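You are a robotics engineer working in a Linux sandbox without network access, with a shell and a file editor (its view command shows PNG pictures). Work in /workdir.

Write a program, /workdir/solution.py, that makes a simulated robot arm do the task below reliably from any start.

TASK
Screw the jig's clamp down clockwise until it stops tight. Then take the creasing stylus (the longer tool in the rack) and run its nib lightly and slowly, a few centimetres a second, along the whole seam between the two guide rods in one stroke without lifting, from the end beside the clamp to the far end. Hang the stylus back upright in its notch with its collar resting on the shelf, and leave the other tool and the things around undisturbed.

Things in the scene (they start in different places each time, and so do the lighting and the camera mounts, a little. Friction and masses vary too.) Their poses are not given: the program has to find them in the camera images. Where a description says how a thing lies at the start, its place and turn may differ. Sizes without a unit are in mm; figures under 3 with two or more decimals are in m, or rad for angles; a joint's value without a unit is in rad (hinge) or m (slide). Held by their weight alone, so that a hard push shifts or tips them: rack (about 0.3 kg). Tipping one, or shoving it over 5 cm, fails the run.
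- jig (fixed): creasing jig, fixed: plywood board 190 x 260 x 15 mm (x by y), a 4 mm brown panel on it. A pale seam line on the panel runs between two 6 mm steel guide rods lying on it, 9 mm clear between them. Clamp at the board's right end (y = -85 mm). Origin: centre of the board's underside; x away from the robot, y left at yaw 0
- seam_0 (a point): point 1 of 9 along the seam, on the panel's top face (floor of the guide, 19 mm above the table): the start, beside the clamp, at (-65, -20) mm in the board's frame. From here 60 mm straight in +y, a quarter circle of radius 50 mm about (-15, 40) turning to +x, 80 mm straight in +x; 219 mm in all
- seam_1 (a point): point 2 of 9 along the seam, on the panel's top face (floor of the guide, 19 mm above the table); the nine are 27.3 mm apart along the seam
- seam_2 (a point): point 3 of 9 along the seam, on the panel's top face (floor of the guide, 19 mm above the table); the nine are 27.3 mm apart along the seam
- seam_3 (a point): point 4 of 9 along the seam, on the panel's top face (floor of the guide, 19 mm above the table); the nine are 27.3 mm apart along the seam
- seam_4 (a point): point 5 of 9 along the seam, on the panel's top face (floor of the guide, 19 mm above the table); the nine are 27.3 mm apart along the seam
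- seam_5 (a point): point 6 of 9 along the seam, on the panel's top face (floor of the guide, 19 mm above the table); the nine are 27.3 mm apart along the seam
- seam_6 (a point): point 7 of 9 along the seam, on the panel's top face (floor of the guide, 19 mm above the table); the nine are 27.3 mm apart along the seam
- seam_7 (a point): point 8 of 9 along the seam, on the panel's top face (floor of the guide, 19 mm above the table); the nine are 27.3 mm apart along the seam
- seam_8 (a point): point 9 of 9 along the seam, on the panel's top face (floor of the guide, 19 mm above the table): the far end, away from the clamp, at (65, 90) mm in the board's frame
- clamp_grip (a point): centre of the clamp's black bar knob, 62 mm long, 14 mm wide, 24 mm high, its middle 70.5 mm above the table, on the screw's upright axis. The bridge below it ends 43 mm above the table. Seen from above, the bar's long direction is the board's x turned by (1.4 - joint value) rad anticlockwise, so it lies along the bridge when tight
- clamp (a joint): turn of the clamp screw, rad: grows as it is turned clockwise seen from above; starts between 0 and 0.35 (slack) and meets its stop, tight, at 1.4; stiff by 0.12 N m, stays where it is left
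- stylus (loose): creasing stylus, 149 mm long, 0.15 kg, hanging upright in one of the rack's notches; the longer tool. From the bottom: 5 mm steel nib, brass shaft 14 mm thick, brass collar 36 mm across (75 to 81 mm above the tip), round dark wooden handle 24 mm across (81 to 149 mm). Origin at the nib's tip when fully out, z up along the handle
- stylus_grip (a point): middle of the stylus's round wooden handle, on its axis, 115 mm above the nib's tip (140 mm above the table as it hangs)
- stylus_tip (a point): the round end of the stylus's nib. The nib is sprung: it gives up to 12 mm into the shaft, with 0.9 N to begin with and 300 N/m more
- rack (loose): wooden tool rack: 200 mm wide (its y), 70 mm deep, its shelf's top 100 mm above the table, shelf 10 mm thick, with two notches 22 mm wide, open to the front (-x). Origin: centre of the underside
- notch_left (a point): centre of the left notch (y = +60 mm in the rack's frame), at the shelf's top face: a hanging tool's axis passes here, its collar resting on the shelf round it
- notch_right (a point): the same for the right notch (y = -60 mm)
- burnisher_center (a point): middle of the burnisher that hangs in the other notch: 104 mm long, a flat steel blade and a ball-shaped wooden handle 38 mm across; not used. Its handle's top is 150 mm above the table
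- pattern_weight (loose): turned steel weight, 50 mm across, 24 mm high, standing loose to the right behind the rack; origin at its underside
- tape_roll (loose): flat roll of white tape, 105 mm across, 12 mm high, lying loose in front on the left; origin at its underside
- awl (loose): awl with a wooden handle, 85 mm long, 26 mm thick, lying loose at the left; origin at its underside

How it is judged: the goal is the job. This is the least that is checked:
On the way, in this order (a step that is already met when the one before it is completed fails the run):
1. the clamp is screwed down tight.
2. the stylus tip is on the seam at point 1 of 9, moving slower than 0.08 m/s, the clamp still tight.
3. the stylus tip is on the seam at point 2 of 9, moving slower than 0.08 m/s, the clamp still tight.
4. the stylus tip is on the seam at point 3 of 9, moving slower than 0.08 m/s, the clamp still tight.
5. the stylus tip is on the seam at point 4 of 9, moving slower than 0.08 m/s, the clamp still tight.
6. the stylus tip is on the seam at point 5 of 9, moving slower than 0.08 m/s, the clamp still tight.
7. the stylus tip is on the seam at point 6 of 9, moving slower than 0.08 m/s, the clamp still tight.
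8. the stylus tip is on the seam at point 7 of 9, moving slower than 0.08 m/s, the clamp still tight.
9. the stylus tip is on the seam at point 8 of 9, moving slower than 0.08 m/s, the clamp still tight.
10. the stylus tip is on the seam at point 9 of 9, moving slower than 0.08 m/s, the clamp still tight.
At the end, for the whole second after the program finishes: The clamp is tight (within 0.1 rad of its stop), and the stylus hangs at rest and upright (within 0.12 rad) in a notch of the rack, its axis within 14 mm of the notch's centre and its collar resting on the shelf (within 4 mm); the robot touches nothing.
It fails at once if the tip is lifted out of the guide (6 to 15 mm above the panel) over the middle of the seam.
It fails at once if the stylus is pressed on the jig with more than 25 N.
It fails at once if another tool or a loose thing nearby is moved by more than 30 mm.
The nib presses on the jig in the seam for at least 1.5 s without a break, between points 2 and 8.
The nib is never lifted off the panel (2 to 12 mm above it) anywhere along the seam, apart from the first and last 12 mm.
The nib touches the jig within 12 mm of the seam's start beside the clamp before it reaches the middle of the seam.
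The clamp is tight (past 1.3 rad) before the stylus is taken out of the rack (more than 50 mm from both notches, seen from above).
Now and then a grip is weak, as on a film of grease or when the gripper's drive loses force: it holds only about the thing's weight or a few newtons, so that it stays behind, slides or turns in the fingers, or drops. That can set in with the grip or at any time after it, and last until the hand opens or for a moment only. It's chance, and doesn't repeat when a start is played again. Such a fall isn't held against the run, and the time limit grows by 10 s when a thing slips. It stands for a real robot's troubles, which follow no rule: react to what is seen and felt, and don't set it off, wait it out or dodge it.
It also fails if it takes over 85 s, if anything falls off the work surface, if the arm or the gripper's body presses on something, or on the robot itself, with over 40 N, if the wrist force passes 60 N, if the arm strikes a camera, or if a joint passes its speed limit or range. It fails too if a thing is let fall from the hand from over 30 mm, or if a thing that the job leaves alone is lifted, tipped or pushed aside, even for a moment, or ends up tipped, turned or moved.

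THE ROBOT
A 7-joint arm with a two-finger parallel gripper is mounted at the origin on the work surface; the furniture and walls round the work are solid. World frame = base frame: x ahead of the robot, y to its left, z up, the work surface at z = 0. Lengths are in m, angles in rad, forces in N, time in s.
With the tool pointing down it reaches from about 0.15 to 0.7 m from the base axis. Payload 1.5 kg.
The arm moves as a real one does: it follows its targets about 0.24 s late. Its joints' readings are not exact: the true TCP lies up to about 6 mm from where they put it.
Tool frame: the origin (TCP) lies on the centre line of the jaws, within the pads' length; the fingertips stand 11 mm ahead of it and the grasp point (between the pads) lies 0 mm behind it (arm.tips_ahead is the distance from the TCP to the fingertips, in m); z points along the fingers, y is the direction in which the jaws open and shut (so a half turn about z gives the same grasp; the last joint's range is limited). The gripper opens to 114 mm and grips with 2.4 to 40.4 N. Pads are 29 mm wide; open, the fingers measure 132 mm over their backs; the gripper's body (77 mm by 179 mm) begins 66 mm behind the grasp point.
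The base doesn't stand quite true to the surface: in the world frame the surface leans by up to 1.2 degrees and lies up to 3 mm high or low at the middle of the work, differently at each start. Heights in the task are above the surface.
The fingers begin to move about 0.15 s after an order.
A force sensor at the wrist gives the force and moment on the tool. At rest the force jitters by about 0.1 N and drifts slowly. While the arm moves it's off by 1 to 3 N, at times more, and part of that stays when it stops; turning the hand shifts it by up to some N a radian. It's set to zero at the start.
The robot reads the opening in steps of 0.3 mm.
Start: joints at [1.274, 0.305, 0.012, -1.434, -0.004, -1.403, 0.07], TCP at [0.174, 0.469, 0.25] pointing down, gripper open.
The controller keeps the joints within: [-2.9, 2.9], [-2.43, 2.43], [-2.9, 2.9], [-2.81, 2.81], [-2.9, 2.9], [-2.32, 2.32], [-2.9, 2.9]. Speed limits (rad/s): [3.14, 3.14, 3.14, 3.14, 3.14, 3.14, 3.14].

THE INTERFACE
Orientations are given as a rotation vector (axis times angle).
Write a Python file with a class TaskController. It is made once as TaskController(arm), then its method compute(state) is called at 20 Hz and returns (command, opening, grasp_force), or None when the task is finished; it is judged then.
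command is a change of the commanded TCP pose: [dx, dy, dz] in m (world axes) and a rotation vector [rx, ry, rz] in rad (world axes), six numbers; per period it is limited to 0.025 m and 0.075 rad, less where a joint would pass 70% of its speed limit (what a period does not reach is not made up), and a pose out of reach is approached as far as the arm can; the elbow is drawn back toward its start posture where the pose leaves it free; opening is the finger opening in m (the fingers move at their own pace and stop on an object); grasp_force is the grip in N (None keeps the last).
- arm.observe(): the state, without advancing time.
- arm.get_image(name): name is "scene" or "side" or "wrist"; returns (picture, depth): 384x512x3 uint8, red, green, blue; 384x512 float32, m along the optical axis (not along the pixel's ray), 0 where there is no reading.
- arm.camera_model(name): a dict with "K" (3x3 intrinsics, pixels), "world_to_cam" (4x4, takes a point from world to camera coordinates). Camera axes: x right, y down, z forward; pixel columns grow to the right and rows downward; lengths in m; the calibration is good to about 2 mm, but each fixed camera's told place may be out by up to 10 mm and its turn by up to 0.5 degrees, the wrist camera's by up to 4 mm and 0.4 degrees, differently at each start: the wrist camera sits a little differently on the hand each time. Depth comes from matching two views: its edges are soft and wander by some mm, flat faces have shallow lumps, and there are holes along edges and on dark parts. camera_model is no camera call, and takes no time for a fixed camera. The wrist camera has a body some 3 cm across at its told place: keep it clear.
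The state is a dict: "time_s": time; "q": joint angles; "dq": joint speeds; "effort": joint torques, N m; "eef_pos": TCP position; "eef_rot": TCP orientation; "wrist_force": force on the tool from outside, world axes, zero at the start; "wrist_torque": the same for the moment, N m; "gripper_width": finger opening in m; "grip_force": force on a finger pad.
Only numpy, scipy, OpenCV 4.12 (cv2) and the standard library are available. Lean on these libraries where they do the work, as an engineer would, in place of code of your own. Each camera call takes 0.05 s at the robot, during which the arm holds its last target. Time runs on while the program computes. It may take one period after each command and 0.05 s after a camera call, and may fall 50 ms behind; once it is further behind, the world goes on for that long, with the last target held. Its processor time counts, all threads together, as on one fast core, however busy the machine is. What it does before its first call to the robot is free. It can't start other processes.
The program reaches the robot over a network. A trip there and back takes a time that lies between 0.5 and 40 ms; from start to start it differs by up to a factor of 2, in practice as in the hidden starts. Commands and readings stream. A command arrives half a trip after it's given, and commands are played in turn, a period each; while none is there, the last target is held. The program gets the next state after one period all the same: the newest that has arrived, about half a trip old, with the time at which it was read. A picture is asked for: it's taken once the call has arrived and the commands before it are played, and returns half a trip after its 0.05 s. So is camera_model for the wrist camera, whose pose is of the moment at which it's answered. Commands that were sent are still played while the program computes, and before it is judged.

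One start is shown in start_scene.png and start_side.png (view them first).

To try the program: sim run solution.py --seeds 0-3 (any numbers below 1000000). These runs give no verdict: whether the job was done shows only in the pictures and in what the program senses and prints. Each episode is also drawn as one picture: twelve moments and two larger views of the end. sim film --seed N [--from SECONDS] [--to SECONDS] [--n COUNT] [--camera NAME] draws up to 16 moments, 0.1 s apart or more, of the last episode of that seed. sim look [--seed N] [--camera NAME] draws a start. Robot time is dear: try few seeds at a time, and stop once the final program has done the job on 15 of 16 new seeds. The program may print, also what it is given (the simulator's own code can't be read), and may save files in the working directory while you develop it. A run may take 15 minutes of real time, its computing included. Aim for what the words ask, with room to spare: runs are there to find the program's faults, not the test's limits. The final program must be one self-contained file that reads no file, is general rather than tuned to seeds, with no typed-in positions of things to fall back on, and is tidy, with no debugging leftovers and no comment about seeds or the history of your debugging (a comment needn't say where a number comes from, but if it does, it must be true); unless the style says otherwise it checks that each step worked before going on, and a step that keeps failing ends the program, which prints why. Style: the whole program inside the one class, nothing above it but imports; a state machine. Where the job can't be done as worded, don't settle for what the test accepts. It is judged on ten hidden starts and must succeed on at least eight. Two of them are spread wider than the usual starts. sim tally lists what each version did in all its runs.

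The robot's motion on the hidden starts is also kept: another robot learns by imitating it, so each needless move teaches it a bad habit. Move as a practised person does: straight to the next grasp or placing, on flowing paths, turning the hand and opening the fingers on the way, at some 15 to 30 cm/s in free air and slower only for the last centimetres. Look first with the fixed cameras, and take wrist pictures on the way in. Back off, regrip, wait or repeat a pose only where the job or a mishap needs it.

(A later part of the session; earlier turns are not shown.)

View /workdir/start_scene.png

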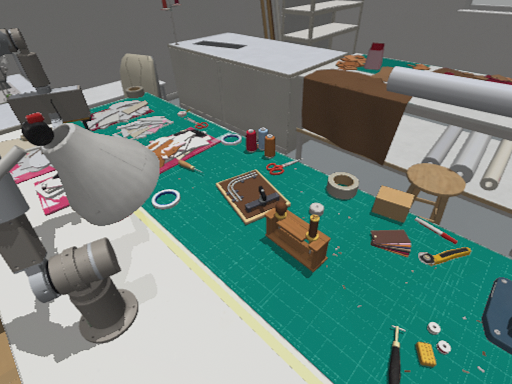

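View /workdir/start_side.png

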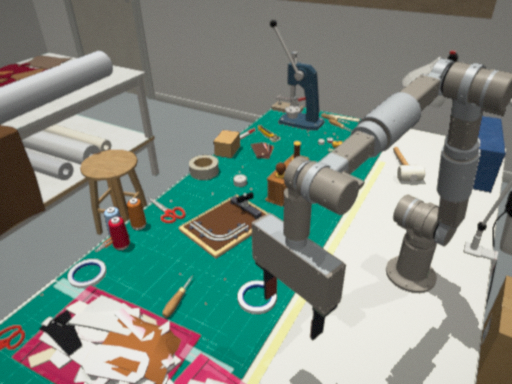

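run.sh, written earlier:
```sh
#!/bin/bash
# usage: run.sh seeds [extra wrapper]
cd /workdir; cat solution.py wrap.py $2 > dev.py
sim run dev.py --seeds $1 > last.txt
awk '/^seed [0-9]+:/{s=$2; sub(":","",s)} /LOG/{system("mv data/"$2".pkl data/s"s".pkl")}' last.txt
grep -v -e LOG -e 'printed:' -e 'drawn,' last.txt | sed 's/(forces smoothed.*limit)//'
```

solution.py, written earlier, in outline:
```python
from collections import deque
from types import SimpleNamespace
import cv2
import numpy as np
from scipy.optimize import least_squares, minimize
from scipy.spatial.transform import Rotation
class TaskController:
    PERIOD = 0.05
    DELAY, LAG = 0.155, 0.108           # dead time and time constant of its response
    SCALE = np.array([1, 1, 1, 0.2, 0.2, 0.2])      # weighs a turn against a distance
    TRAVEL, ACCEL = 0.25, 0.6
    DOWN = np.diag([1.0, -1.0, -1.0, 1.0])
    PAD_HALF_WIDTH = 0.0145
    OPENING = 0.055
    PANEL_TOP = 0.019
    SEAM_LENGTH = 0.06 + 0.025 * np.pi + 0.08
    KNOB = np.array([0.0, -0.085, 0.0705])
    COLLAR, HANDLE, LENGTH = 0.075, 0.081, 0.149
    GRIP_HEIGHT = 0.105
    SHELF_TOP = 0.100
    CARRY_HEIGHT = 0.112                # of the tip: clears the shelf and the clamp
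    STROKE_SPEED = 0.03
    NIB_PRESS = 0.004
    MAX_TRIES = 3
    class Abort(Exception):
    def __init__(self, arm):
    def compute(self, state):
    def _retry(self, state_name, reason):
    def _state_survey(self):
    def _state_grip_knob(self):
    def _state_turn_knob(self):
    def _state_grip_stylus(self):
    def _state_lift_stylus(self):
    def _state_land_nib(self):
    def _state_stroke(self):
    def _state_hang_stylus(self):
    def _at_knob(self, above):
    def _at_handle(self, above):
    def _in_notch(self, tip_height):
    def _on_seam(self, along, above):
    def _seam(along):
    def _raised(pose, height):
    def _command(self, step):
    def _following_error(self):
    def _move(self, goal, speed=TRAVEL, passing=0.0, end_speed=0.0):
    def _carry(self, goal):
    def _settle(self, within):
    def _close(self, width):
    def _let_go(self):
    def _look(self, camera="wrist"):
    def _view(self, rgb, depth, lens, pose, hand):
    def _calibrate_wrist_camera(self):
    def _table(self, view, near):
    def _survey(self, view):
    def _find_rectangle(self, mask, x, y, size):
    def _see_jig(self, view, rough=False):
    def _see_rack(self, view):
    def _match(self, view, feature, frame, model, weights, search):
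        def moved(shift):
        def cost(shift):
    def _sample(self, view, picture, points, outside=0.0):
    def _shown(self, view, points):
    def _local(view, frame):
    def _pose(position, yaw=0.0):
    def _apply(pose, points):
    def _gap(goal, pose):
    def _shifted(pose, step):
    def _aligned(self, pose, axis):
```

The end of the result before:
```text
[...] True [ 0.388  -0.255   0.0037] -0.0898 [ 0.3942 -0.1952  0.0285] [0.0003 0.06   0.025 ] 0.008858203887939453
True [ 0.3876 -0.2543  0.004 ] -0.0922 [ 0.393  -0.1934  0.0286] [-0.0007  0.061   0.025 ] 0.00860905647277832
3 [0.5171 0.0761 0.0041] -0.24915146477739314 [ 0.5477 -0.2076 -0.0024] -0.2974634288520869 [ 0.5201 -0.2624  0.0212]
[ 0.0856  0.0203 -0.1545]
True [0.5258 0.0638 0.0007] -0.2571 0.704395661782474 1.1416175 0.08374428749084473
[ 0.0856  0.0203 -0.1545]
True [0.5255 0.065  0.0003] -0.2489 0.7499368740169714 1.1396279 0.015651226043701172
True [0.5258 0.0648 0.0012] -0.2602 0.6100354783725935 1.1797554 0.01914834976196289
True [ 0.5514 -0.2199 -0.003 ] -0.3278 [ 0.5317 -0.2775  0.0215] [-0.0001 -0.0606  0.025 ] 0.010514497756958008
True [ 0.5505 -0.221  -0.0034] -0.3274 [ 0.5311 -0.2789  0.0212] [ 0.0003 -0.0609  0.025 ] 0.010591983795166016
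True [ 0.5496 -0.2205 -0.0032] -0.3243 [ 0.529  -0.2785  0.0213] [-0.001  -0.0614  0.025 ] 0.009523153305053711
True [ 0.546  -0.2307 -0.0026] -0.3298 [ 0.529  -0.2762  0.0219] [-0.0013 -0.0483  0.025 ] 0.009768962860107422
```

```bash
cd /workdir; ./run.sh 0-1; ls pics data
cat > tr.py <<'E'
import pickle,sys,numpy as np
from solution import TaskController as C
np.set_printoptions(precision=1,suppress=True,linewidth=190,floatmode='fixed')
L,V=pickle.load(open(f'data/s{sys.argv[1]}.pkl','rb'));c=C(None)
t0,t1,n=float(sys.argv[2]),float(sys.argv[3]),int(sys.argv[4])
for l in [l for l in L if t0<=l['st']['time_s']<=t1][::n]:
    st=l['st'];h=c._hand(st);g=c._gap(l['target'],h)
    nib=(np.linalg.inv(l['jig'])@h@l['held'])[:3,3]*1e3 if l['held'] is not None else ''
    print('%.2f %-11s'%(st['time_s'],l['state']),h[:3,3]*1e3,'%.3f'%np.arctan2(h[1,0],h[0,0]),g[:3]*1e3,g[3:]*1e3,'F',st['wrist_force'],'Tz %.2f w %.1f g %.1f'%(st['wrist_torque'][2],st['gripper_width']*1e3,st['grip_force']),nib)
E
cat > im.py <<'E'
import pickle,sys,numpy as np,cv2
L,V=pickle.load(open(f'data/s{sys.argv[1]}.pkl','rb'))
ims=[]
for i,v in enumerate(V):
    im=v['args'][0][...,::-1].copy();cv2.putText(im,'%d %.1f %s'%(i,v['t'],v['state']),(5,375),0,.6,(0,255,255),2);ims.append(im)
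if len(sys.argv)>2: ims=eval('ims['+sys.argv[2]+']')
while len(ims)%4: ims.append(ims[0]*0)
cv2.imwrite('o1.png',np.vstack([np.hstack(ims[i:i+4]) for i in range(0,len(ims),4)]))
E
python im.py 0 2:; python tr.py 0 0 40 4
```

View /workdir/o1.png

```text
seed 0: ran (32.61 s, 0.15 s of it while the program computed)
  peaks : {'wrist_N': 13.87, 'joint_speed': 0.38}
    survey@0.0 grip_knob@0.2 turn_knob@4.8 grip_stylus@7.6 lift_stylus@11.0 land_nib@11.9 stroke@16.3 hang_stylus@25.1 Done: clamp tight, seam creased, stylus hung back
    done@31.2 
seed 1: ran (32.4 s, 0.12 s of it while the program computed)
  peaks : {'wrist_N': 7.8, 'joint_speed': 0.44}
    survey@0.0 grip_knob@0.2 turn_knob@4.9 grip_stylus@7.5 9.3 s: stylus not seen in the rack; going to grip_stylus
    lift_stylus@11.2 land_nib@12.1 stroke@16.1 hang_stylus@24.9 Done: clamp tight, seam creased, stylus hung back
    done@31.0 
2 run
data:
fk.pkl
p0.pkl
p1.pkl
p2.pkl
p3.pkl
p4.pkl
p5.pkl
q0.pkl
q1.pkl
q2.pkl
q3.pkl
s0.pkl
s1.pkl

pics:
film_10_0.png
film_10_1.png
film_10_2.png
film_10_3.png
film_12_0.png
film_12_1.png
0.00 survey      [170.4 469.2 247.5] 1.222 [0.0 0.0 0.0] [0.0 0.0 0.0] F [0.0 0.0 0.0] Tz -0.00 w 114.1 g 0.0 
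0.32 grip_knob   [170.3 469.2 247.7] 1.222 [ 12.4 -18.5  -3.2] [  0.3   0.1 -11.2] F [-0.2 -0.1 -0.1] Tz 0.01 w 112.5 g 0.0 
0.52 grip_knob   [178.9 458.8 247.4] 1.215 [ 30.3 -48.1  -9.3] [ -0.2   3.6 -28.7] F [-0.4  0.7 -0.3] Tz -0.01 w 91.8 g 0.0 
0.72 grip_knob   [201.9 427.0 242.7] 1.193 [ 34.6 -57.4 -11.4] [  1.3   5.2 -30.9] F [-0.7 -0.1 -0.1] Tz 0.00 w 69.2 g 0.0 
0.92 grip_knob   [228.5 387.8 236.5] 1.168 [ 35.3 -59.3 -11.8] [  1.6   5.4 -31.1] F [-0.2 -0.2 -0.8] Tz 0.00 w 55.4 g 0.0 
1.12 grip_knob   [255.5 347.0 229.8] 1.144 [ 35.6 -59.6 -11.8] [  1.6   5.1 -31.3] F [-0.5  0.5 -0.1] Tz 0.00 w 55.1 g 0.0 
1.32 grip_knob   [282.5 306.0 223.0] 1.120 [ 35.9 -59.7 -11.7] [  1.5   4.8 -32.1] F [-0.8  0.1 -0.5] Tz -0.01 w 55.1 g 0.0 
1.52 grip_knob   [309.5 265.1 216.1] 1.097 [ 36.2 -59.8 -11.5] [  1.5   4.4 -33.5] F [ 0.4  0.6 -0.2] Tz -0.00 w 55.1 g 0.0 
1.72 grip_knob   [336.3 224.0 211.0] 1.074 [ 36.6 -59.8 -13.0] [ -1.5   6.6 -35.0] F [0.4 0.8 0.0] Tz 0.00 w 55.1 g 0.0 
1.92 grip_knob   [362.9 182.9 204.3] 1.049 [ 37.4 -59.7 -13.0] [ -1.9   6.9 -35.1] F [0.9 0.0 0.3] Tz -0.01 w 55.1 g 0.0 
2.12 grip_knob   [387.1 140.9 195.8] 1.024 [ 40.4 -58.8 -11.1] [  1.4  -0.2 -34.9] F [-0.3 -0.2  0.4] Tz 0.00 w 55.1 g 0.0 
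2.32 grip_knob   [414.8 100.6 189.1] 1.000 [ 40.0 -59.6 -11.1] [  0.8   2.0 -35.0] F [0.0 0.7 0.8] Tz 0.00 w 55.1 g 0.0 
2.52 grip_knob   [442.0  60.1 182.6] 0.975 [ 36.1 -54.2 -10.3] [  0.9   2.2 -31.3] F [-0.1 -0.2 -0.3] Tz -0.01 w 55.1 g 0.0 
2.72 grip_knob   [467.2  20.1 176.8] 0.947 [ 27.0 -38.3 -10.1] [  2.1   4.1 -17.9] F [ 0.7  0.7 -0.8] Tz -0.01 w 55.1 g 0.0 
3.05 grip_knob   [490.8 -14.9 169.4] 0.926 [  7.4  -8.7 -23.6] [-1.9  3.0  2.9] F [ 0.4 -0.4  0.6] Tz 0.01 w 55.1 g 0.0 
3.25 grip_knob   [499.8 -20.3 155.4] 0.929 [ -0.0  -5.0 -33.5] [-4.6  5.5  3.0] F [ 0.5 -0.3  0.7] Tz -0.00 w 55.1 g 0.0 
3.45 grip_knob   [502.5 -22.2 132.1] 0.933 [ -1.6  -4.1 -29.1] [-4.1  3.2 -0.0] F [0.2 0.4 0.3] Tz -0.01 w 55.1 g 0.0 
3.72 grip_knob   [502.4 -26.1 107.9] 0.932 [ -1.7  -0.3 -20.9] [-0.1 -0.2 -2.3] F [ 0.3 -0.2 -0.1] Tz -0.00 w 55.1 g 0.0 
3.92 grip_knob   [501.7 -26.9  93.1] 0.931 [ -1.1   0.5 -18.2] [ 0.2 -0.4 -2.7] F [ 0.5  0.1 -0.5] Tz -0.01 w 55.1 g 0.0 
4.12 grip_knob   [500.9 -27.0  79.8] 0.928 [-0.2  0.6 -5.3] [ 0.3 -1.4 -0.2] F [ 0.6 -0.4 -0.3] Tz 0.00 w 55.1 g 0.0 
4.32 grip_knob   [500.7 -26.9  75.2] 0.927 [-0.0  0.5 -0.7] [ 0.3 -0.8  0.7] F [ 0.5  0.0 -0.2] Tz -0.01 w 53.1 g 0.0 
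4.52 grip_knob   [500.3 -26.6  73.3] 0.927 [0.3 0.2 1.2] [ 0.3 -2.2  0.6] F [ 0.4 -0.1 -0.2] Tz 0.00 w 32.5 g 0.0 
4.72 grip_knob   [500.6 -26.8  73.0] 0.918 [0.1 0.4 1.5] [ 1.0 -1.7 10.5] F [-0.1  0.0  2.2] Tz -0.08 w 14.1 g 27.1 
4.92 turn_knob   [500.5 -26.9  73.1] 0.920 [0.1 0.4 1.3] [ -0.6   0.1 -66.9] F [ 1.4 -0.2 -3.8] Tz -0.13 w 14.1 g 26.7 
5.12 turn_knob   [500.5 -26.8  73.1] 0.892 [0.1 0.4 0.5] [  -1.1    1.8 -229.0] F [ 1.4 -1.0 -6.8] Tz 0.13 w 14.1 g 27.1 
5.32 turn_knob   [500.3 -26.7  73.3] 0.751 [ 0.6  0.3 -1.6] [  -3.1    6.3 -307.4] F [  4.8  -1.0 -13.8] Tz 0.13 w 14.1 g 27.0 
5.52 turn_knob   [500.1 -26.5  73.2] 0.551 [ 1.2  0.1 -2.8] [  -2.6    7.7 -327.6] F [ 4.1 -1.6 -6.2] Tz 0.14 w 14.1 g 27.1 
5.72 turn_knob   [500.0 -26.2  73.2] 0.335 [ 1.4 -0.2 -3.0] [  -2.3    6.8 -332.4] F [ 2.3 -1.9 -0.9] Tz 0.13 w 14.1 g 27.2 
5.92 turn_knob   [499.9 -25.9  73.2] 0.117 [ 1.5 -0.5 -3.0] [  -2.5    6.0 -298.3] F [ 1.5 -1.7  1.0] Tz 0.13 w 14.1 g 27.2 
6.12 turn_knob   [499.9 -25.7  73.2] -0.081 [ 1.5 -0.7 -3.0] [  -2.2    4.8 -198.6] F [ 0.8 -1.4  1.1] Tz 0.12 w 14.1 g 27.1 
6.32 turn_knob   [499.9 -25.5  73.2] -0.214 [ 1.5 -0.9 -3.0] [ -1.6   3.8 -93.9] F [ 0.6 -1.8  1.4] Tz 0.12 w 14.1 g 27.1 
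6.52 turn_knob   [500.0 -25.4  73.2] -0.280 [ 1.4 -1.0 -2.9] [ -1.2   2.5 -52.5] F [ 0.2 -1.4  3.4] Tz 0.11 w 14.1 g 27.0 
6.72 turn_knob   [500.0 -25.4  73.1] -0.304 [ 1.4 -1.1 -2.2] [ -0.1  -2.0 -46.4] F [-0.9 -0.8  9.8] Tz 0.40 w 14.1 g 26.9 
6.92 turn_knob   [500.1 -25.5  72.9] -0.339 [ 1.3 -1.0 -2.0] [  0.9  -5.0 -11.3] F [-1.6 -1.2  8.9] Tz -0.01 w 16.1 g 3.1 
7.12 turn_knob   [503.0 -29.1  71.3] -0.357 [-1.6  2.6  6.3] [ 3.1  2.8 10.2] F [ 2.0 -2.0  1.1] Tz -0.01 w 36.4 g 0.0 
7.32 turn_knob   [501.5 -25.1  73.4] -0.346 [-0.1 -1.7 41.7] [ 1.8 -1.0 19.9] F [ 2.1 -2.1 -0.8] Tz -0.02 w 54.1 g 0.0 
7.52 turn_knob   [499.3 -25.5  98.5] -0.333 [ 2.1 -1.6 51.6] [ 0.2 -5.3 25.2] F [ 1.3 -1.8 -0.3] Tz -0.02 w 55.1 g 0.0 
7.78 grip_stylus [500.9 -26.2 140.4] -0.312 [ 0.0 -2.6 50.1] [-0.3  0.4  7.5] F [ 1.2 -1.6 -0.4] Tz -0.02 w 55.1 g 0.0 
7.97 grip_stylus [500.9 -27.2 173.1] -0.305 [ -6.0 -25.5  40.1] [ 0.1 -0.3 27.5] F [ 1.0 -1.6 -0.1] Tz -0.02 w 55.1 g 0.0 
8.18 grip_stylus [497.6 -42.1 201.6] -0.287 [-14.2 -55.8  14.9] [ 1.1  0.4 62.8] F [ 0.9 -0.8  0.5] Tz -0.02 w 55.1 g 0.0 
8.38 grip_stylus [488.6 -78.6 213.2] -0.247 [-17.2 -66.5   4.5] [ 2.3 -0.4 79.1] F [ 1.0 -2.2  0.1] Tz -0.03 w 55.1 g 0.0 
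8.57 grip_stylus [ 477.1 -123.9  216.6] -0.193 [-17.8 -68.5   2.4] [ 2.6 -1.3 80.9] F [ 1.5 -1.9 -0.8] Tz -0.02 w 55.1 g 0.0 
8.78 grip_stylus [ 465.0 -170.8  220.7] -0.133 [-16.9 -65.7  -0.5] [ 3.4  3.0 73.4] F [ 2.5 -1.6  0.2] Tz -0.02 w 55.1 g 0.0 
8.97 grip_stylus [ 453.3 -216.4  223.1] -0.080 [-13.5 -53.0  -2.0] [ 4.5  5.0 59.5] F [ 1.3 -2.3  0.7] Tz -0.02 w 55.1 g 0.0 
9.18 grip_stylus [ 442.7 -254.8  224.0] -0.040 [ -7.7 -35.2  -4.1] [ 3.0  5.2 43.2] F [ 1.3 -1.7  0.0] Tz -0.01 w 55.1 g 0.0 
9.43 grip_stylus [ 435.3 -284.3  223.0] -0.007 [  3.5 -13.0 -20.3] [-1.0  4.2 15.0] F [ 1.1 -1.3  0.7] Tz -0.01 w 55.1 g 0.0 
9.69 grip_stylus [ 441.1 -296.4  206.4] 0.009 [ -0.5  -3.7 -24.7] [-0.0  4.5  0.6] F [ 2.0 -1.8  0.1] Tz -0.01 w 55.1 g 0.0 
9.89 grip_stylus [ 442.8 -298.4  189.4] 0.014 [ -3.5  -0.5 -31.6] [-0.6  0.9 -4.2] F [ 0.8 -1.5  0.1] Tz 0.01 w 55.1 g 0.0 
10.09 grip_stylus [ 441.3 -298.0  167.0] 0.014 [ -3.0  -0.0 -29.0] [-1.4 -1.8 -4.1] F [ 1.5 -1.3  0.2] Tz -0.01 w 55.1 g 0.0 
10.29 grip_stylus [ 438.9 -298.1  145.8] 0.012 [ -0.9   0.4 -13.7] [-1.9 -2.7 -1.7] F [ 1.3 -1.5 -0.1] Tz -0.02 w 55.1 g 0.0 
10.49 grip_stylus [ 437.6 -298.1  134.7] 0.010 [ 0.3  0.4 -2.6] [-1.4 -2.2 -0.3] F [ 1.3 -1.4 -0.3] Tz -0.02 w 55.1 g 0.0 
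10.69 grip_stylus [ 437.5 -298.2  131.9] 0.009 [0.5 0.5 0.2] [-0.7 -1.2  0.8] F [ 1.5 -1.3  0.3] Tz -0.02 w 53.1 g 0.0 
10.89 grip_stylus [ 437.6 -297.9  130.7] 0.009 [0.4 0.2 1.4] [-0.9 -1.8  0.9] F [ 1.3 -1.3  0.3] Tz -0.00 w 32.5 g 0.0 
11.09 lift_stylus [ 437.6 -297.9  130.4] 0.009 [0.4 0.1 8.5] [-0.7 -2.4  0.9] F [ 1.2 -1.3  0.8] Tz -0.02 w 23.3 g 35.0 [  19.9 -362.6   25.8]
11.29 lift_stylus [ 436.1 -295.9  133.1] 0.010 [ 2.0 -2.3 35.0] [-4.3 -4.7 -0.0] F [ 0.8 -1.3 -2.6] Tz -0.02 w 23.3 g 35.0 [  17.3 -360.9   28.4]
11.49 lift_stylus [ 437.9 -297.8  156.2] 0.010 [ 0.2 -0.9 40.5] [ 0.6  2.4 -0.4] F [ 1.6 -1.3 -3.0] Tz -0.02 w 23.3 g 35.0 [  20.3 -362.1   51.5]
11.69 lift_stylus [ 438.6 -298.6  184.5] 0.009 [-0.4 -0.4 29.5] [ 1.8  4.0 -0.4] F [ 1.1 -1.9 -1.0] Tz -0.01 w 23.3 g 35.0 [  21.1 -362.4   79.9]
11.89 lift_stylus [ 438.9 -299.2  206.5] 0.009 [-0.8  0.2 10.9] [ 2.4  4.4 -0.3] F [ 1.6 -1.9 -1.7] Tz -0.01 w 23.3 g 35.0 [  21.6 -362.6  101.9]
12.15 land_nib    [ 438.4 -299.0  217.0] 0.009 [-11.3  19.4   1.0] [  1.7   2.6 -16.0] F [ 1.7 -1.6 -2.0] Tz -0.01 w 23.3 g 35.0 [  20.8 -362.5  112.4]
12.35 land_nib    [ 430.9 -291.2  220.1] -0.008 [-27.6  53.5  -0.9] [  4.1   3.1 -35.4] F [ 1.4 -2.7 -2.1] Tz -0.02 w 23.3 g 35.0 [  11.4 -357.5  115.4]
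12.55 land_nib    [ 414.3 -256.0  221.6] -0.030 [-35.5  61.2  -1.1] [  1.8   2.8 -49.7] F [ 1.3 -0.9 -1.2] Tz -0.02 w 23.3 g 35.0 [ -14.9 -328.5  116.4]
12.75 land_nib    [ 392.6 -212.9  223.3] -0.062 [-15.8  62.9  -2.1] [  0.3   3.5 -56.9] F [ 0.5 -1.5 -1.2] Tz -0.01 w 23.3 g 35.0 [ -48.4 -293.6  117.5]
12.95 land_nib    [ 378.4 -171.7  224.2] -0.110 [16.7 67.6 -3.0] [ -1.0  -1.4 -50.9] F [ 1.0 -2.3 -1.2] Tz -0.01 w 23.3 g 35.0 [ -74.7 -258.6  117.9]
13.15 land_nib    [ 388.6 -126.6  223.9] -0.153 [24.8 68.2 -2.7] [ -0.8  -1.2 -48.9] F [ 1.8 -2.0 -1.8] Tz -0.01 w 23.3 g 35.0 [ -78.3 -212.5  116.9]
13.35 land_nib    [405.6 -80.1 223.6] -0.191 [25.9 67.0 -2.4] [  0.9   4.2 -51.6] F [ 2.2 -2.0 -1.2] Tz -0.02 w 23.3 g 35.0 [ -75.2 -163.1  116.1]
13.55 land_nib    [422.2 -34.7 223.5] -0.232 [24.0 58.3 -2.3] [  0.4   2.9 -44.0] F [ 1.0 -1.1 -1.6] Tz -0.02 w 23.3 g 35.0 [ -73.0 -114.8  115.4]
13.75 land_nib    [438.7   5.7 223.5] -0.267 [16.9 41.5 -7.6] [ -0.1   5.0 -30.3] F [ 1.4 -1.2 -1.5] Tz -0.03 w 23.3 g 35.0 [-69.0 -71.2 114.9]
13.95 land_nib    [449.9  35.3 220.3] -0.292 [  7.5  16.9 -31.3] [-0.7  4.2 -9.6] F [ 0.5 -1.4 -0.9] Tz -0.02 w 23.3 g 35.0 [-67.1 -39.7 111.3]
14.15 land_nib    [458.7  50.4 202.3] -0.296 [ -0.8   3.3 -38.8] [-2.8  9.5 -6.0] F [ 2.4 -0.3 -1.7] Tz -0.03 w 23.3 g 35.0 [-62.6 -22.4  93.1]
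14.41 land_nib    [459.7  55.0 169.3] -0.299 [ -1.5  -0.7 -17.8] [-1.4  2.8 -2.8] F [ 2.2 -1.9 -2.2] Tz -0.02 w 23.3 g 35.0 [-63.8 -18.7  60.1]
14.61 land_nib    [458.9  54.9 155.1] -0.300 [ -0.6  -0.3 -11.6] [ 0.9 -1.4 -0.4] F [ 1.5 -2.0 -1.6] Tz -0.02 w 23.3 g 35.0 [-64.7 -19.6  45.9]
14.81 land_nib    [458.1  54.7 145.6] -0.298 [ 0.2 -0.1 -6.4] [ 1.2 -3.1 -0.9] F [ 1.5 -1.5 -1.3] Tz -0.00 w 23.3 g 35.0 [-65.5 -20.1  36.4]
15.07 land_nib    [457.7  54.7 138.9] -0.297 [ 0.6 -0.0 -1.9] [ 0.4 -3.0 -1.4] F [ 1.2 -1.7 -1.6] Tz -0.02 w 23.3 g 35.0 [-65.9 -20.1  29.8]
15.27 land_nib    [457.9  54.7 137.0] -0.298 [ 0.4 -0.0 -3.1] [ 0.0 -1.7 -0.9] F [ 1.3 -1.9 -1.6] Tz -0.02 w 23.3 g 35.0 [-65.6 -20.0  28.0]
15.47 land_nib    [458.0  54.6 134.7] -0.298 [ 0.3  0.0 -3.8] [-0.2 -0.8 -0.2] F [ 1.2 -1.9 -1.7] Tz -0.02 w 23.3 g 35.0 [-65.4 -20.0  25.6]
15.67 land_nib    [458.2  54.6 132.1] -0.298 [ 0.1  0.0 -4.2] [-0.2 -0.2  0.2] F [ 1.6 -1.8 -1.9] Tz -0.01 w 23.3 g 35.0 [-65.2 -19.9  23.1]
15.87 land_nib    [458.3  54.6 129.3] -0.298 [-0.0  0.0 -4.4] [-0.1  0.1  0.4] F [ 1.3 -1.6 -1.7] Tz -0.02 w 23.3 g 35.0 [-65.0 -19.9  20.3]
16.07 land_nib    [458.3  54.7 126.7] -0.298 [-0.1  0.0 -2.7] [-0.0  0.2  0.3] F [ 1.4 -1.8 -0.3] Tz -0.03 w 23.3 g 35.0 [-64.9 -19.9  17.7]
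16.27 stroke      [458.3  54.7 124.9] -0.298 [ 0.0  0.3 -0.9] [0.0 0.2 0.1] F [ 1.2 -1.9  0.4] Tz -0.01 w 23.3 g 35.0 [-64.9 -20.0  15.9]
16.47 stroke      [458.3  54.7 124.2] -0.298 [ 1.3  4.2 -0.0] [0.3 0.1 0.1] F [ 1.1 -1.8  0.6] Tz -0.03 w 23.3 g 35.0 [-65.0 -20.0  15.1]
16.67 stroke      [458.3  55.5 122.9] -0.300 [3.1 9.2 1.3] [ 1.3 -1.2  1.6] F [ 1.3 -2.2  1.0] Tz -0.01 w 23.3 g 35.0 [-65.3 -19.4  13.8]
16.87 stroke      [459.2  58.7 123.4] -0.297 [ 3.9 11.8  0.9] [ 6.5 -4.3 -1.3] F [ 1.6 -3.1  0.8] Tz -0.02 w 23.3 g 35.0 [-65.6 -16.7  14.2]
17.07 stroke      [462.0  67.7 124.1] -0.297 [2.9 8.7 0.1] [ 1.3 -1.5 -0.5] F [ 1.3 -3.1  0.6] Tz -0.02 w 23.3 g 35.0 [-65.4  -6.9  15.0]
17.33 stroke      [464.9  77.7 124.7] -0.299 [ 1.8  4.4 -0.4] [-6.4  1.3  2.2] F [ 1.5 -2.7  0.2] Tz -0.02 w 23.3 g 35.0 [-65.4   4.4  15.4]
17.53 stroke      [466.4  82.2 124.7] -0.297 [ 2.0  5.7 -0.2] [-3.7  1.1  0.0] F [ 1.2 -2.5 -0.3] Tz -0.02 w 23.3 g 35.0 [-65.3   8.8  15.3]
17.73 stroke      [468.1  86.9 124.6] -0.295 [ 2.1  6.8 -0.1] [-1.1  1.1 -1.7] F [ 0.8 -2.1  0.2] Tz -0.02 w 23.3 g 35.0 [-65.0  13.5  15.2]
17.93 stroke      [469.8  91.0 124.7] -0.296 [ 2.4  8.5 -0.1] [ 0.7  1.2 -7.6] F [ 1.1 -2.2  0.6] Tz -0.01 w 23.3 g 35.0 [-64.7  17.7  15.3]
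18.19 stroke      [471.8  96.7 124.7] -0.300 [ 2.2  8.5 -0.1] [  1.5   1.2 -24.3] F [ 0.8 -2.8  0.3] Tz -0.02 w 23.3 g 35.0 [-64.4  23.6  15.2]
18.39 stroke      [473.6 101.6 124.7] -0.316 [2.3 9.3 0.0] [  2.3   1.4 -51.9] F [ 1.2 -2.6  0.8] Tz -0.02 w 23.3 g 35.0 [-64.3  28.7  15.1]
18.59 stroke      [475.2 107.8 124.7] -0.350 [2.6 8.8 0.1] [  1.0   1.4 -83.0] F [ 0.8 -2.4  0.8] Tz -0.01 w 23.3 g 35.0 [-64.6  35.2  15.0]
18.79 stroke      [476.9 114.0 124.7] -0.405 [3.1 7.9 0.0] [  -0.2    0.3 -112.8] F [ 1.2 -2.6  0.8] Tz -0.02 w 23.3 g 35.0 [-64.7  42.0  15.1]
19.06 stroke      [479.3 120.6 124.7] -0.492 [3.9 6.3 0.1] [  -0.6    0.8 -136.6] F [ 0.9 -3.0  0.6] Tz -0.02 w 23.3 g 35.0 [-64.3  49.1  15.0]
19.26 stroke      [481.8 124.9 124.8] -0.578 [5.2 6.7 0.1] [  -0.0    1.9 -170.3] F [ 0.4 -3.0  0.4] Tz -0.02 w 23.3 g 35.0 [-63.1  53.8  15.0]
19.46 stroke      [485.2 129.6 124.8] -0.689 [6.2 6.3 0.2] [   0.2    2.0 -179.3] F [ 0.6 -3.1  0.5] Tz -0.03 w 23.3 g 35.0 [-61.2  59.2  14.9]
19.66 stroke      [489.2 133.9 124.8] -0.809 [7.2 5.5 0.1] [  -0.8   -0.8 -179.5] F [ 0.3 -2.9  0.6] Tz -0.02 w 23.3 g 35.0 [-59.1  64.6  14.9]
19.92 stroke      [494.5 138.3 124.8] -0.945 [7.2 4.2 0.2] [  -0.2   -0.1 -163.0] F [ 0.4 -3.9  0.7] Tz -0.03 w 23.3 g 35.0 [-55.3  70.2  14.9]
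20.12 stroke      [499.0 141.3 124.8] -1.054 [8.2 3.6 0.2] [   0.5    0.8 -173.9] F [ 0.3 -3.9  0.5] Tz -0.02 w 23.3 g 35.0 [-51.8  74.3  14.8]
20.32 stroke      [504.3 144.0 124.9] -1.173 [8.7 2.5 0.2] [   0.4    1.1 -175.7] F [ 0.2 -3.6  0.5] Tz -0.03 w 23.3 g 35.0 [-47.5  78.4  14.8]
20.52 stroke      [509.9 145.9 124.9] -1.293 [9.2 1.6 0.2] [  -1.8   -1.7 -180.4] F [-0.7 -4.0  0.7] Tz -0.02 w 23.3 g 35.0 [-43.2  81.9  14.9]
20.78 stroke      [516.7 147.4 124.9] -1.432 [8.5 0.3 0.2] [  -0.8   -1.1 -159.8] F [-1.2 -4.2  0.7] Tz -0.02 w 23.3 g 35.0 [-37.1  85.3  14.8]
20.98 stroke      [522.1 148.1 124.9] -1.540 [ 9.1 -0.9  0.2] [   0.4   -0.2 -152.9] F [-1.0 -4.3  0.6] Tz -0.03 w 23.3 g 35.0 [-32.1  87.5  14.8]
21.18 stroke      [527.9 148.0 124.9] -1.646 [ 9.2 -1.9  0.3] [   0.9   -0.3 -126.4] F [-1.1 -3.9  0.7] Tz -0.03 w 23.3 g 35.0 [-26.5  89.0  14.8]
21.38 stroke      [533.2 147.6 124.8] -1.732 [ 9.6 -3.2  0.3] [ -0.7  -2.7 -94.4] F [-1.8 -4.1  0.5] Tz -0.02 w 23.3 g 35.0 [-21.5  90.2  14.8]
21.64 stroke      [540.8 145.6 125.1] -1.812 [ 7.8 -2.9 -0.0] [ -1.4  -0.1 -48.0] F [-1.7 -3.5  0.3] Tz -0.02 w 23.3 g 35.0 [-13.5  90.7  15.1]
21.84 stroke      [546.9 143.7 125.6] -1.851 [ 7.4 -2.9 -0.5] [  0.2   2.7 -20.8] F [-1.3 -3.7  0.6] Tz -0.03 w 23.3 g 35.0 [-6.7 90.6 15.5]
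22.04 stroke      [552.6 141.9 125.4] -1.871 [ 7.4 -2.8 -0.3] [-0.4  2.4 -0.9] F [-1.7 -3.6  0.6] Tz -0.02 w 23.3 g 35.0 [-0.7 90.6 15.3]
22.24 stroke      [558.7 139.7 125.5] -1.876 [ 6.6 -2.3 -0.6] [-2.8  2.7  9.8] F [-1.6 -3.1  0.5] Tz -0.02 w 23.3 g 35.0 [ 6.2 90.6 15.6]
22.50 stroke      [564.6 137.2 125.3] -1.875 [ 6.5 -1.6 -0.3] [-1.7  1.3  8.2] F [-1.2 -2.9  0.5] Tz -0.01 w 23.3 g 35.0 [12.4 89.9 15.4]
22.70 stroke      [568.8 135.5 124.9] -1.870 [ 8.0 -1.6  0.0] [ 0.2 -0.4  3.2] F [-1.2 -2.9  0.5] Tz -0.02 w 23.3 g 35.0 [16.8 89.2 15.0]
22.90 stroke      [574.1 133.9 124.8] -1.867 [ 8.5 -1.7  0.2] [ 0.9 -0.9  0.8] F [-1.3 -2.7  0.6] Tz -0.02 w 23.3 g 35.0 [22.3 89.1 14.9]
23.10 stroke      [579.7 132.5 124.8] -1.866 [ 8.7 -2.0 -0.1] [ 0.7 -0.6 -1.9] F [-1.5 -2.9  0.6] Tz -0.02 w 23.3 g 35.0 [28.0 89.3 15.1]
23.36 stroke      [586.4 130.8 124.9] -1.866 [ 7.8 -2.2 -0.1] [ 0.4 -0.2 -2.1] F [-1.2 -2.9  0.5] Tz -0.03 w 23.3 g 35.0 [34.8 89.7 15.1]
23.56 stroke      [591.7 129.6 124.8] -1.866 [ 8.3 -2.6  0.0] [ 0.0 -0.2 -1.8] F [-1.0 -3.0  0.5] Tz -0.02 w 23.3 g 35.0 [40.3 90.1 15.0]
23.76 stroke      [597.4 127.9 124.8] -1.867 [ 8.3 -2.7  0.0] [-0.1  0.0 -0.6] F [-1.3 -2.8  0.6] Tz -0.03 w 23.3 g 35.0 [46.2 90.2 15.0]
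23.96 stroke      [603.2 126.0 124.8] -1.868 [ 8.3 -2.5 -0.2] [-0.3  0.1  0.7] F [-0.9 -2.9  0.3] Tz -0.02 w 23.3 g 35.0 [52.3 90.0 15.2]
24.22 stroke      [609.6 123.9 124.8] -1.869 [ 5.6 -1.6 -0.2] [-0.1  0.1  1.8] F [-1.0 -2.9  0.8] Tz -0.02 w 23.3 g 35.0 [59.2 89.9 15.2]
24.42 stroke      [613.9 122.7 124.7] -1.869 [ 1.4 -0.3 -0.0] [0.0 0.4 1.0] F [-1.0 -3.2  0.8] Tz -0.03 w 23.3 g 35.0 [63.6 89.9 15.0]
24.62 stroke      [615.0 122.3 124.9] -1.867 [ 0.2 -0.1 20.7] [ 0.1 -0.3 -0.9] F [-1.0 -2.8  0.4] Tz -0.03 w 23.3 g 35.0 [64.7 89.9 15.3]
24.82 stroke      [615.3 122.4 132.2] -1.867 [-0.3 -0.3 43.4] [ 1.0 -5.3 -0.9] F [-0.8 -3.2 -3.1] Tz -0.02 w 23.3 g 35.0 [64.5 89.9 22.6]
25.02 stroke      [614.6 121.9 160.3] -1.867 [ 0.1  0.0 45.3] [ 1.6 -6.1 -0.5] F [-0.9 -3.7 -1.8] Tz -0.03 w 23.3 g 35.0 [64.1 89.3 50.7]
25.22 hang_stylus [614.7 121.8 190.3] -1.866 [ -5.1 -14.2  33.9] [ 1.0 -4.2 60.2] F [-0.1 -3.6 -1.0] Tz -0.03 w 23.3 g 35.0 [64.6 89.6 80.7]
25.42 hang_stylus [613.6 114.4 214.6] -1.829 [-15.7 -40.4  11.1] [ -2.2   3.8 169.0] F [ 0.0 -2.0 -1.6] Tz -0.03 w 23.3 g 35.0 [ 66.5  82.9 105.0]
25.62 hang_stylus [606.4  88.5 226.7] -1.725 [-21.3 -51.0  -2.1] [ -3.6   8.7 224.4] F [-0.0 -3.3 -1.5] Tz -0.03 w 23.3 g 35.0 [ 67.8  56.5 117.3]
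25.82 hang_stylus [592.7  53.0 227.8] -1.579 [-20.3 -52.0  -4.3] [ -0.9   2.2 236.6] F [-0.4 -3.4 -1.8] Tz -0.03 w 23.3 g 35.0 [ 64.4  18.3 118.7]
26.02 hang_stylus [580.0  16.7 227.1] -1.416 [-20.4 -52.1  -4.7] [ -0.6   1.9 232.1] F [-0.2 -3.4 -1.4] Tz -0.03 w 23.3 g 35.0 [ 62.8 -20.0 118.2]
26.22 hang_stylus [567.1 -19.8 225.9] -1.257 [-20.2 -52.1  -4.6] [ -0.3   1.6 231.7] F [-0.0 -2.5 -2.2] Tz -0.04 w 23.3 g 35.0 [ 61.0 -58.6 117.3]
26.42 hang_stylus [554.2 -56.4 224.7] -1.098 [-20.1 -52.0  -4.5] [ -0.0   1.5 231.4] F [ 1.2 -3.5 -1.6] Tz -0.03 w 23.3 g 35.0 [ 59.2 -97.2 116.4]
26.62 hang_stylus [541.3 -92.9 223.4] -0.939 [-19.9 -52.0  -4.3] [  0.3   1.3 231.3] F [ 0.1 -2.2 -1.2] Tz -0.02 w 23.3 g 35.0 [  57.4 -135.8  115.4]
26.82 hang_stylus [ 528.4 -129.4  222.2] -0.781 [-19.8 -52.0  -4.1] [  0.7   1.1 231.1] F [-0.1 -2.7 -1.7] Tz -0.02 w 23.3 g 35.0 [  55.5 -174.5  114.4]
27.02 hang_stylus [ 515.5 -165.9  220.9] -0.622 [-25.4 -49.3  -3.2] [  1.0   1.0 230.2] F [ 1.1 -3.0 -1.4] Tz -0.03 w 23.3 g 35.0 [  53.7 -213.1  113.4]
27.22 hang_stylus [ 500.6 -201.3  220.0] -0.464 [-30.9 -46.7  -2.4] [  2.1   5.5 229.0] F [ 1.0 -2.0 -1.7] Tz -0.02 w 23.3 g 35.0 [  50.1 -251.4  112.8]
27.42 hang_stylus [ 481.1 -234.9  219.7] -0.307 [-28.2 -40.3  -2.2] [  3.3   5.8 202.4] F [ 0.8 -1.9 -1.5] Tz -0.02 w 23.3 g 35.0 [  41.1 -289.3  112.8]
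27.62 hang_stylus [ 462.3 -264.9  219.4] -0.167 [-20.6 -28.3  -2.0] [  4.1   5.3 148.9] F [ 1.4 -1.4 -1.2] Tz -0.02 w 23.3 g 35.0 [  31.7 -323.5  112.8]
27.82 hang_stylus [ 446.9 -289.2  219.2] -0.068 [-8.8 -9.8 -1.9] [ 6.0  4.8 76.6] F [ 1.2 -1.8 -1.6] Tz -0.02 w 23.3 g 35.0 [  23.9 -351.5  112.8]
28.02 hang_stylus [ 439.7 -299.3  219.2] -0.012 [-1.6  0.3 -4.1] [ 5.8  4.5 21.5] F [ 1.3 -1.6 -1.6] Tz -0.01 w 23.3 g 35.0 [  19.8 -363.2  112.9]
28.27 hang_stylus [ 437.9 -295.8  216.7] 0.016 [  0.1  -3.0 -13.6] [-0.7 -1.4 -6.8] F [ 0.8 -1.1 -1.6] Tz -0.01 w 23.3 g 35.0 [  16.3 -359.9  110.4]
28.48 hang_stylus [ 436.7 -296.6  207.9] 0.015 [  1.3  -2.0 -16.8] [-1.4 -2.6 -6.1] F [ 1.0 -1.5 -1.6] Tz -0.02 w 23.3 g 35.0 [  15.1 -361.2  101.6]
28.68 hang_stylus [ 436.6 -297.3  195.0] 0.013 [  1.4  -1.1 -15.8] [-3.0 -4.8 -3.9] F [ 1.4 -1.3 -1.3] Tz -0.02 w 23.3 g 35.0 [  14.9 -361.9   88.7]
28.88 hang_stylus [ 436.9 -297.8  182.7] 0.011 [  0.9  -0.4 -15.5] [-3.1 -4.6 -1.9] F [ 0.7 -1.5 -1.7] Tz -0.01 w 23.3 g 35.0 [  15.4 -362.3   76.4]
29.07 hang_stylus [ 437.3 -298.1  171.1] 0.010 [  0.5  -0.0 -15.9] [-2.2 -3.2 -0.6] F [ 1.6 -1.4 -1.6] Tz -0.02 w 23.3 g 35.0 [  16.0 -362.6   64.8]
29.27 hang_stylus [ 437.6 -298.2  159.6] 0.009 [  0.1   0.2 -16.5] [-1.2 -1.7  0.0] F [ 1.3 -1.2 -1.6] Tz -0.02 w 23.3 g 35.0 [  16.4 -362.7   53.4]
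29.48 hang_stylus [ 437.7 -298.1  148.1] 0.009 [ -0.0   0.3 -16.3] [-0.5 -0.7  0.3] F [ 1.5 -1.0 -1.8] Tz -0.01 w 23.3 g 35.0 [  16.5 -362.7   41.8]
29.68 hang_stylus [ 437.6 -297.9  136.8] 0.009 [ 0.0  0.1 -6.4] [-0.3 -0.4  0.3] F [ 1.2 -1.2 -2.1] Tz -0.02 w 23.3 g 35.0 [  16.4 -362.6   30.5]
29.88 hang_stylus [ 437.6 -297.8  131.7] 0.009 [ 0.0  0.1 -1.3] [0.0 0.0 0.2] F [ 1.3 -0.9 -1.7] Tz -0.02 w 23.3 g 35.0 [  16.4 -362.6   25.4]
30.07 hang_stylus [ 437.7 -297.9  130.7] 0.009 [-0.1  0.1 -0.3] [0.4 0.5 0.1] F [ 1.4 -1.2 -1.5] Tz -0.03 w 23.3 g 35.0 [  16.5 -362.7   24.4]
30.27 hang_stylus [ 437.7 -298.0  130.7] 0.009 [-0.0  0.2  2.0] [0.9 0.8 0.1] F [ 1.5 -1.2  0.3] Tz -0.00 w 40.0 g 0.0 [  16.6 -362.8   24.4]
30.48 hang_stylus [ 436.8 -297.2  130.5] 0.009 [ 1.2 -1.0 32.4] [-1.6 -3.1  0.2] F [ 1.4 -1.4 -0.3] Tz -0.01 w 54.4 g 0.0 [  15.1 -362.2   24.2]
30.68 hang_stylus [ 436.9 -297.3  146.4] 0.009 [ 1.4 -1.3 49.4] [-4.8 -8.2  0.3] F [ 1.2 -1.6 -0.1] Tz -0.02 w 55.1 g 0.0 [  14.8 -362.0   40.1]
30.88 hang_stylus [ 438.2 -298.4  178.3] 0.010 [ 0.2 -0.5 37.8] [-2.3 -5.2  0.2] F [ 0.9 -1.1  0.3] Tz -0.00 w 55.1 g 0.0 [  17.0 -362.6   72.0]
31.07 hang_stylus [ 438.5 -298.9  203.9] 0.010 [-0.0 -0.1 18.1] [-0.7 -3.2  0.2] F [ 0.9 -1.4  0.2] Tz -0.01 w 55.1 g 0.0 [  17.8 -362.9   97.7]
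```

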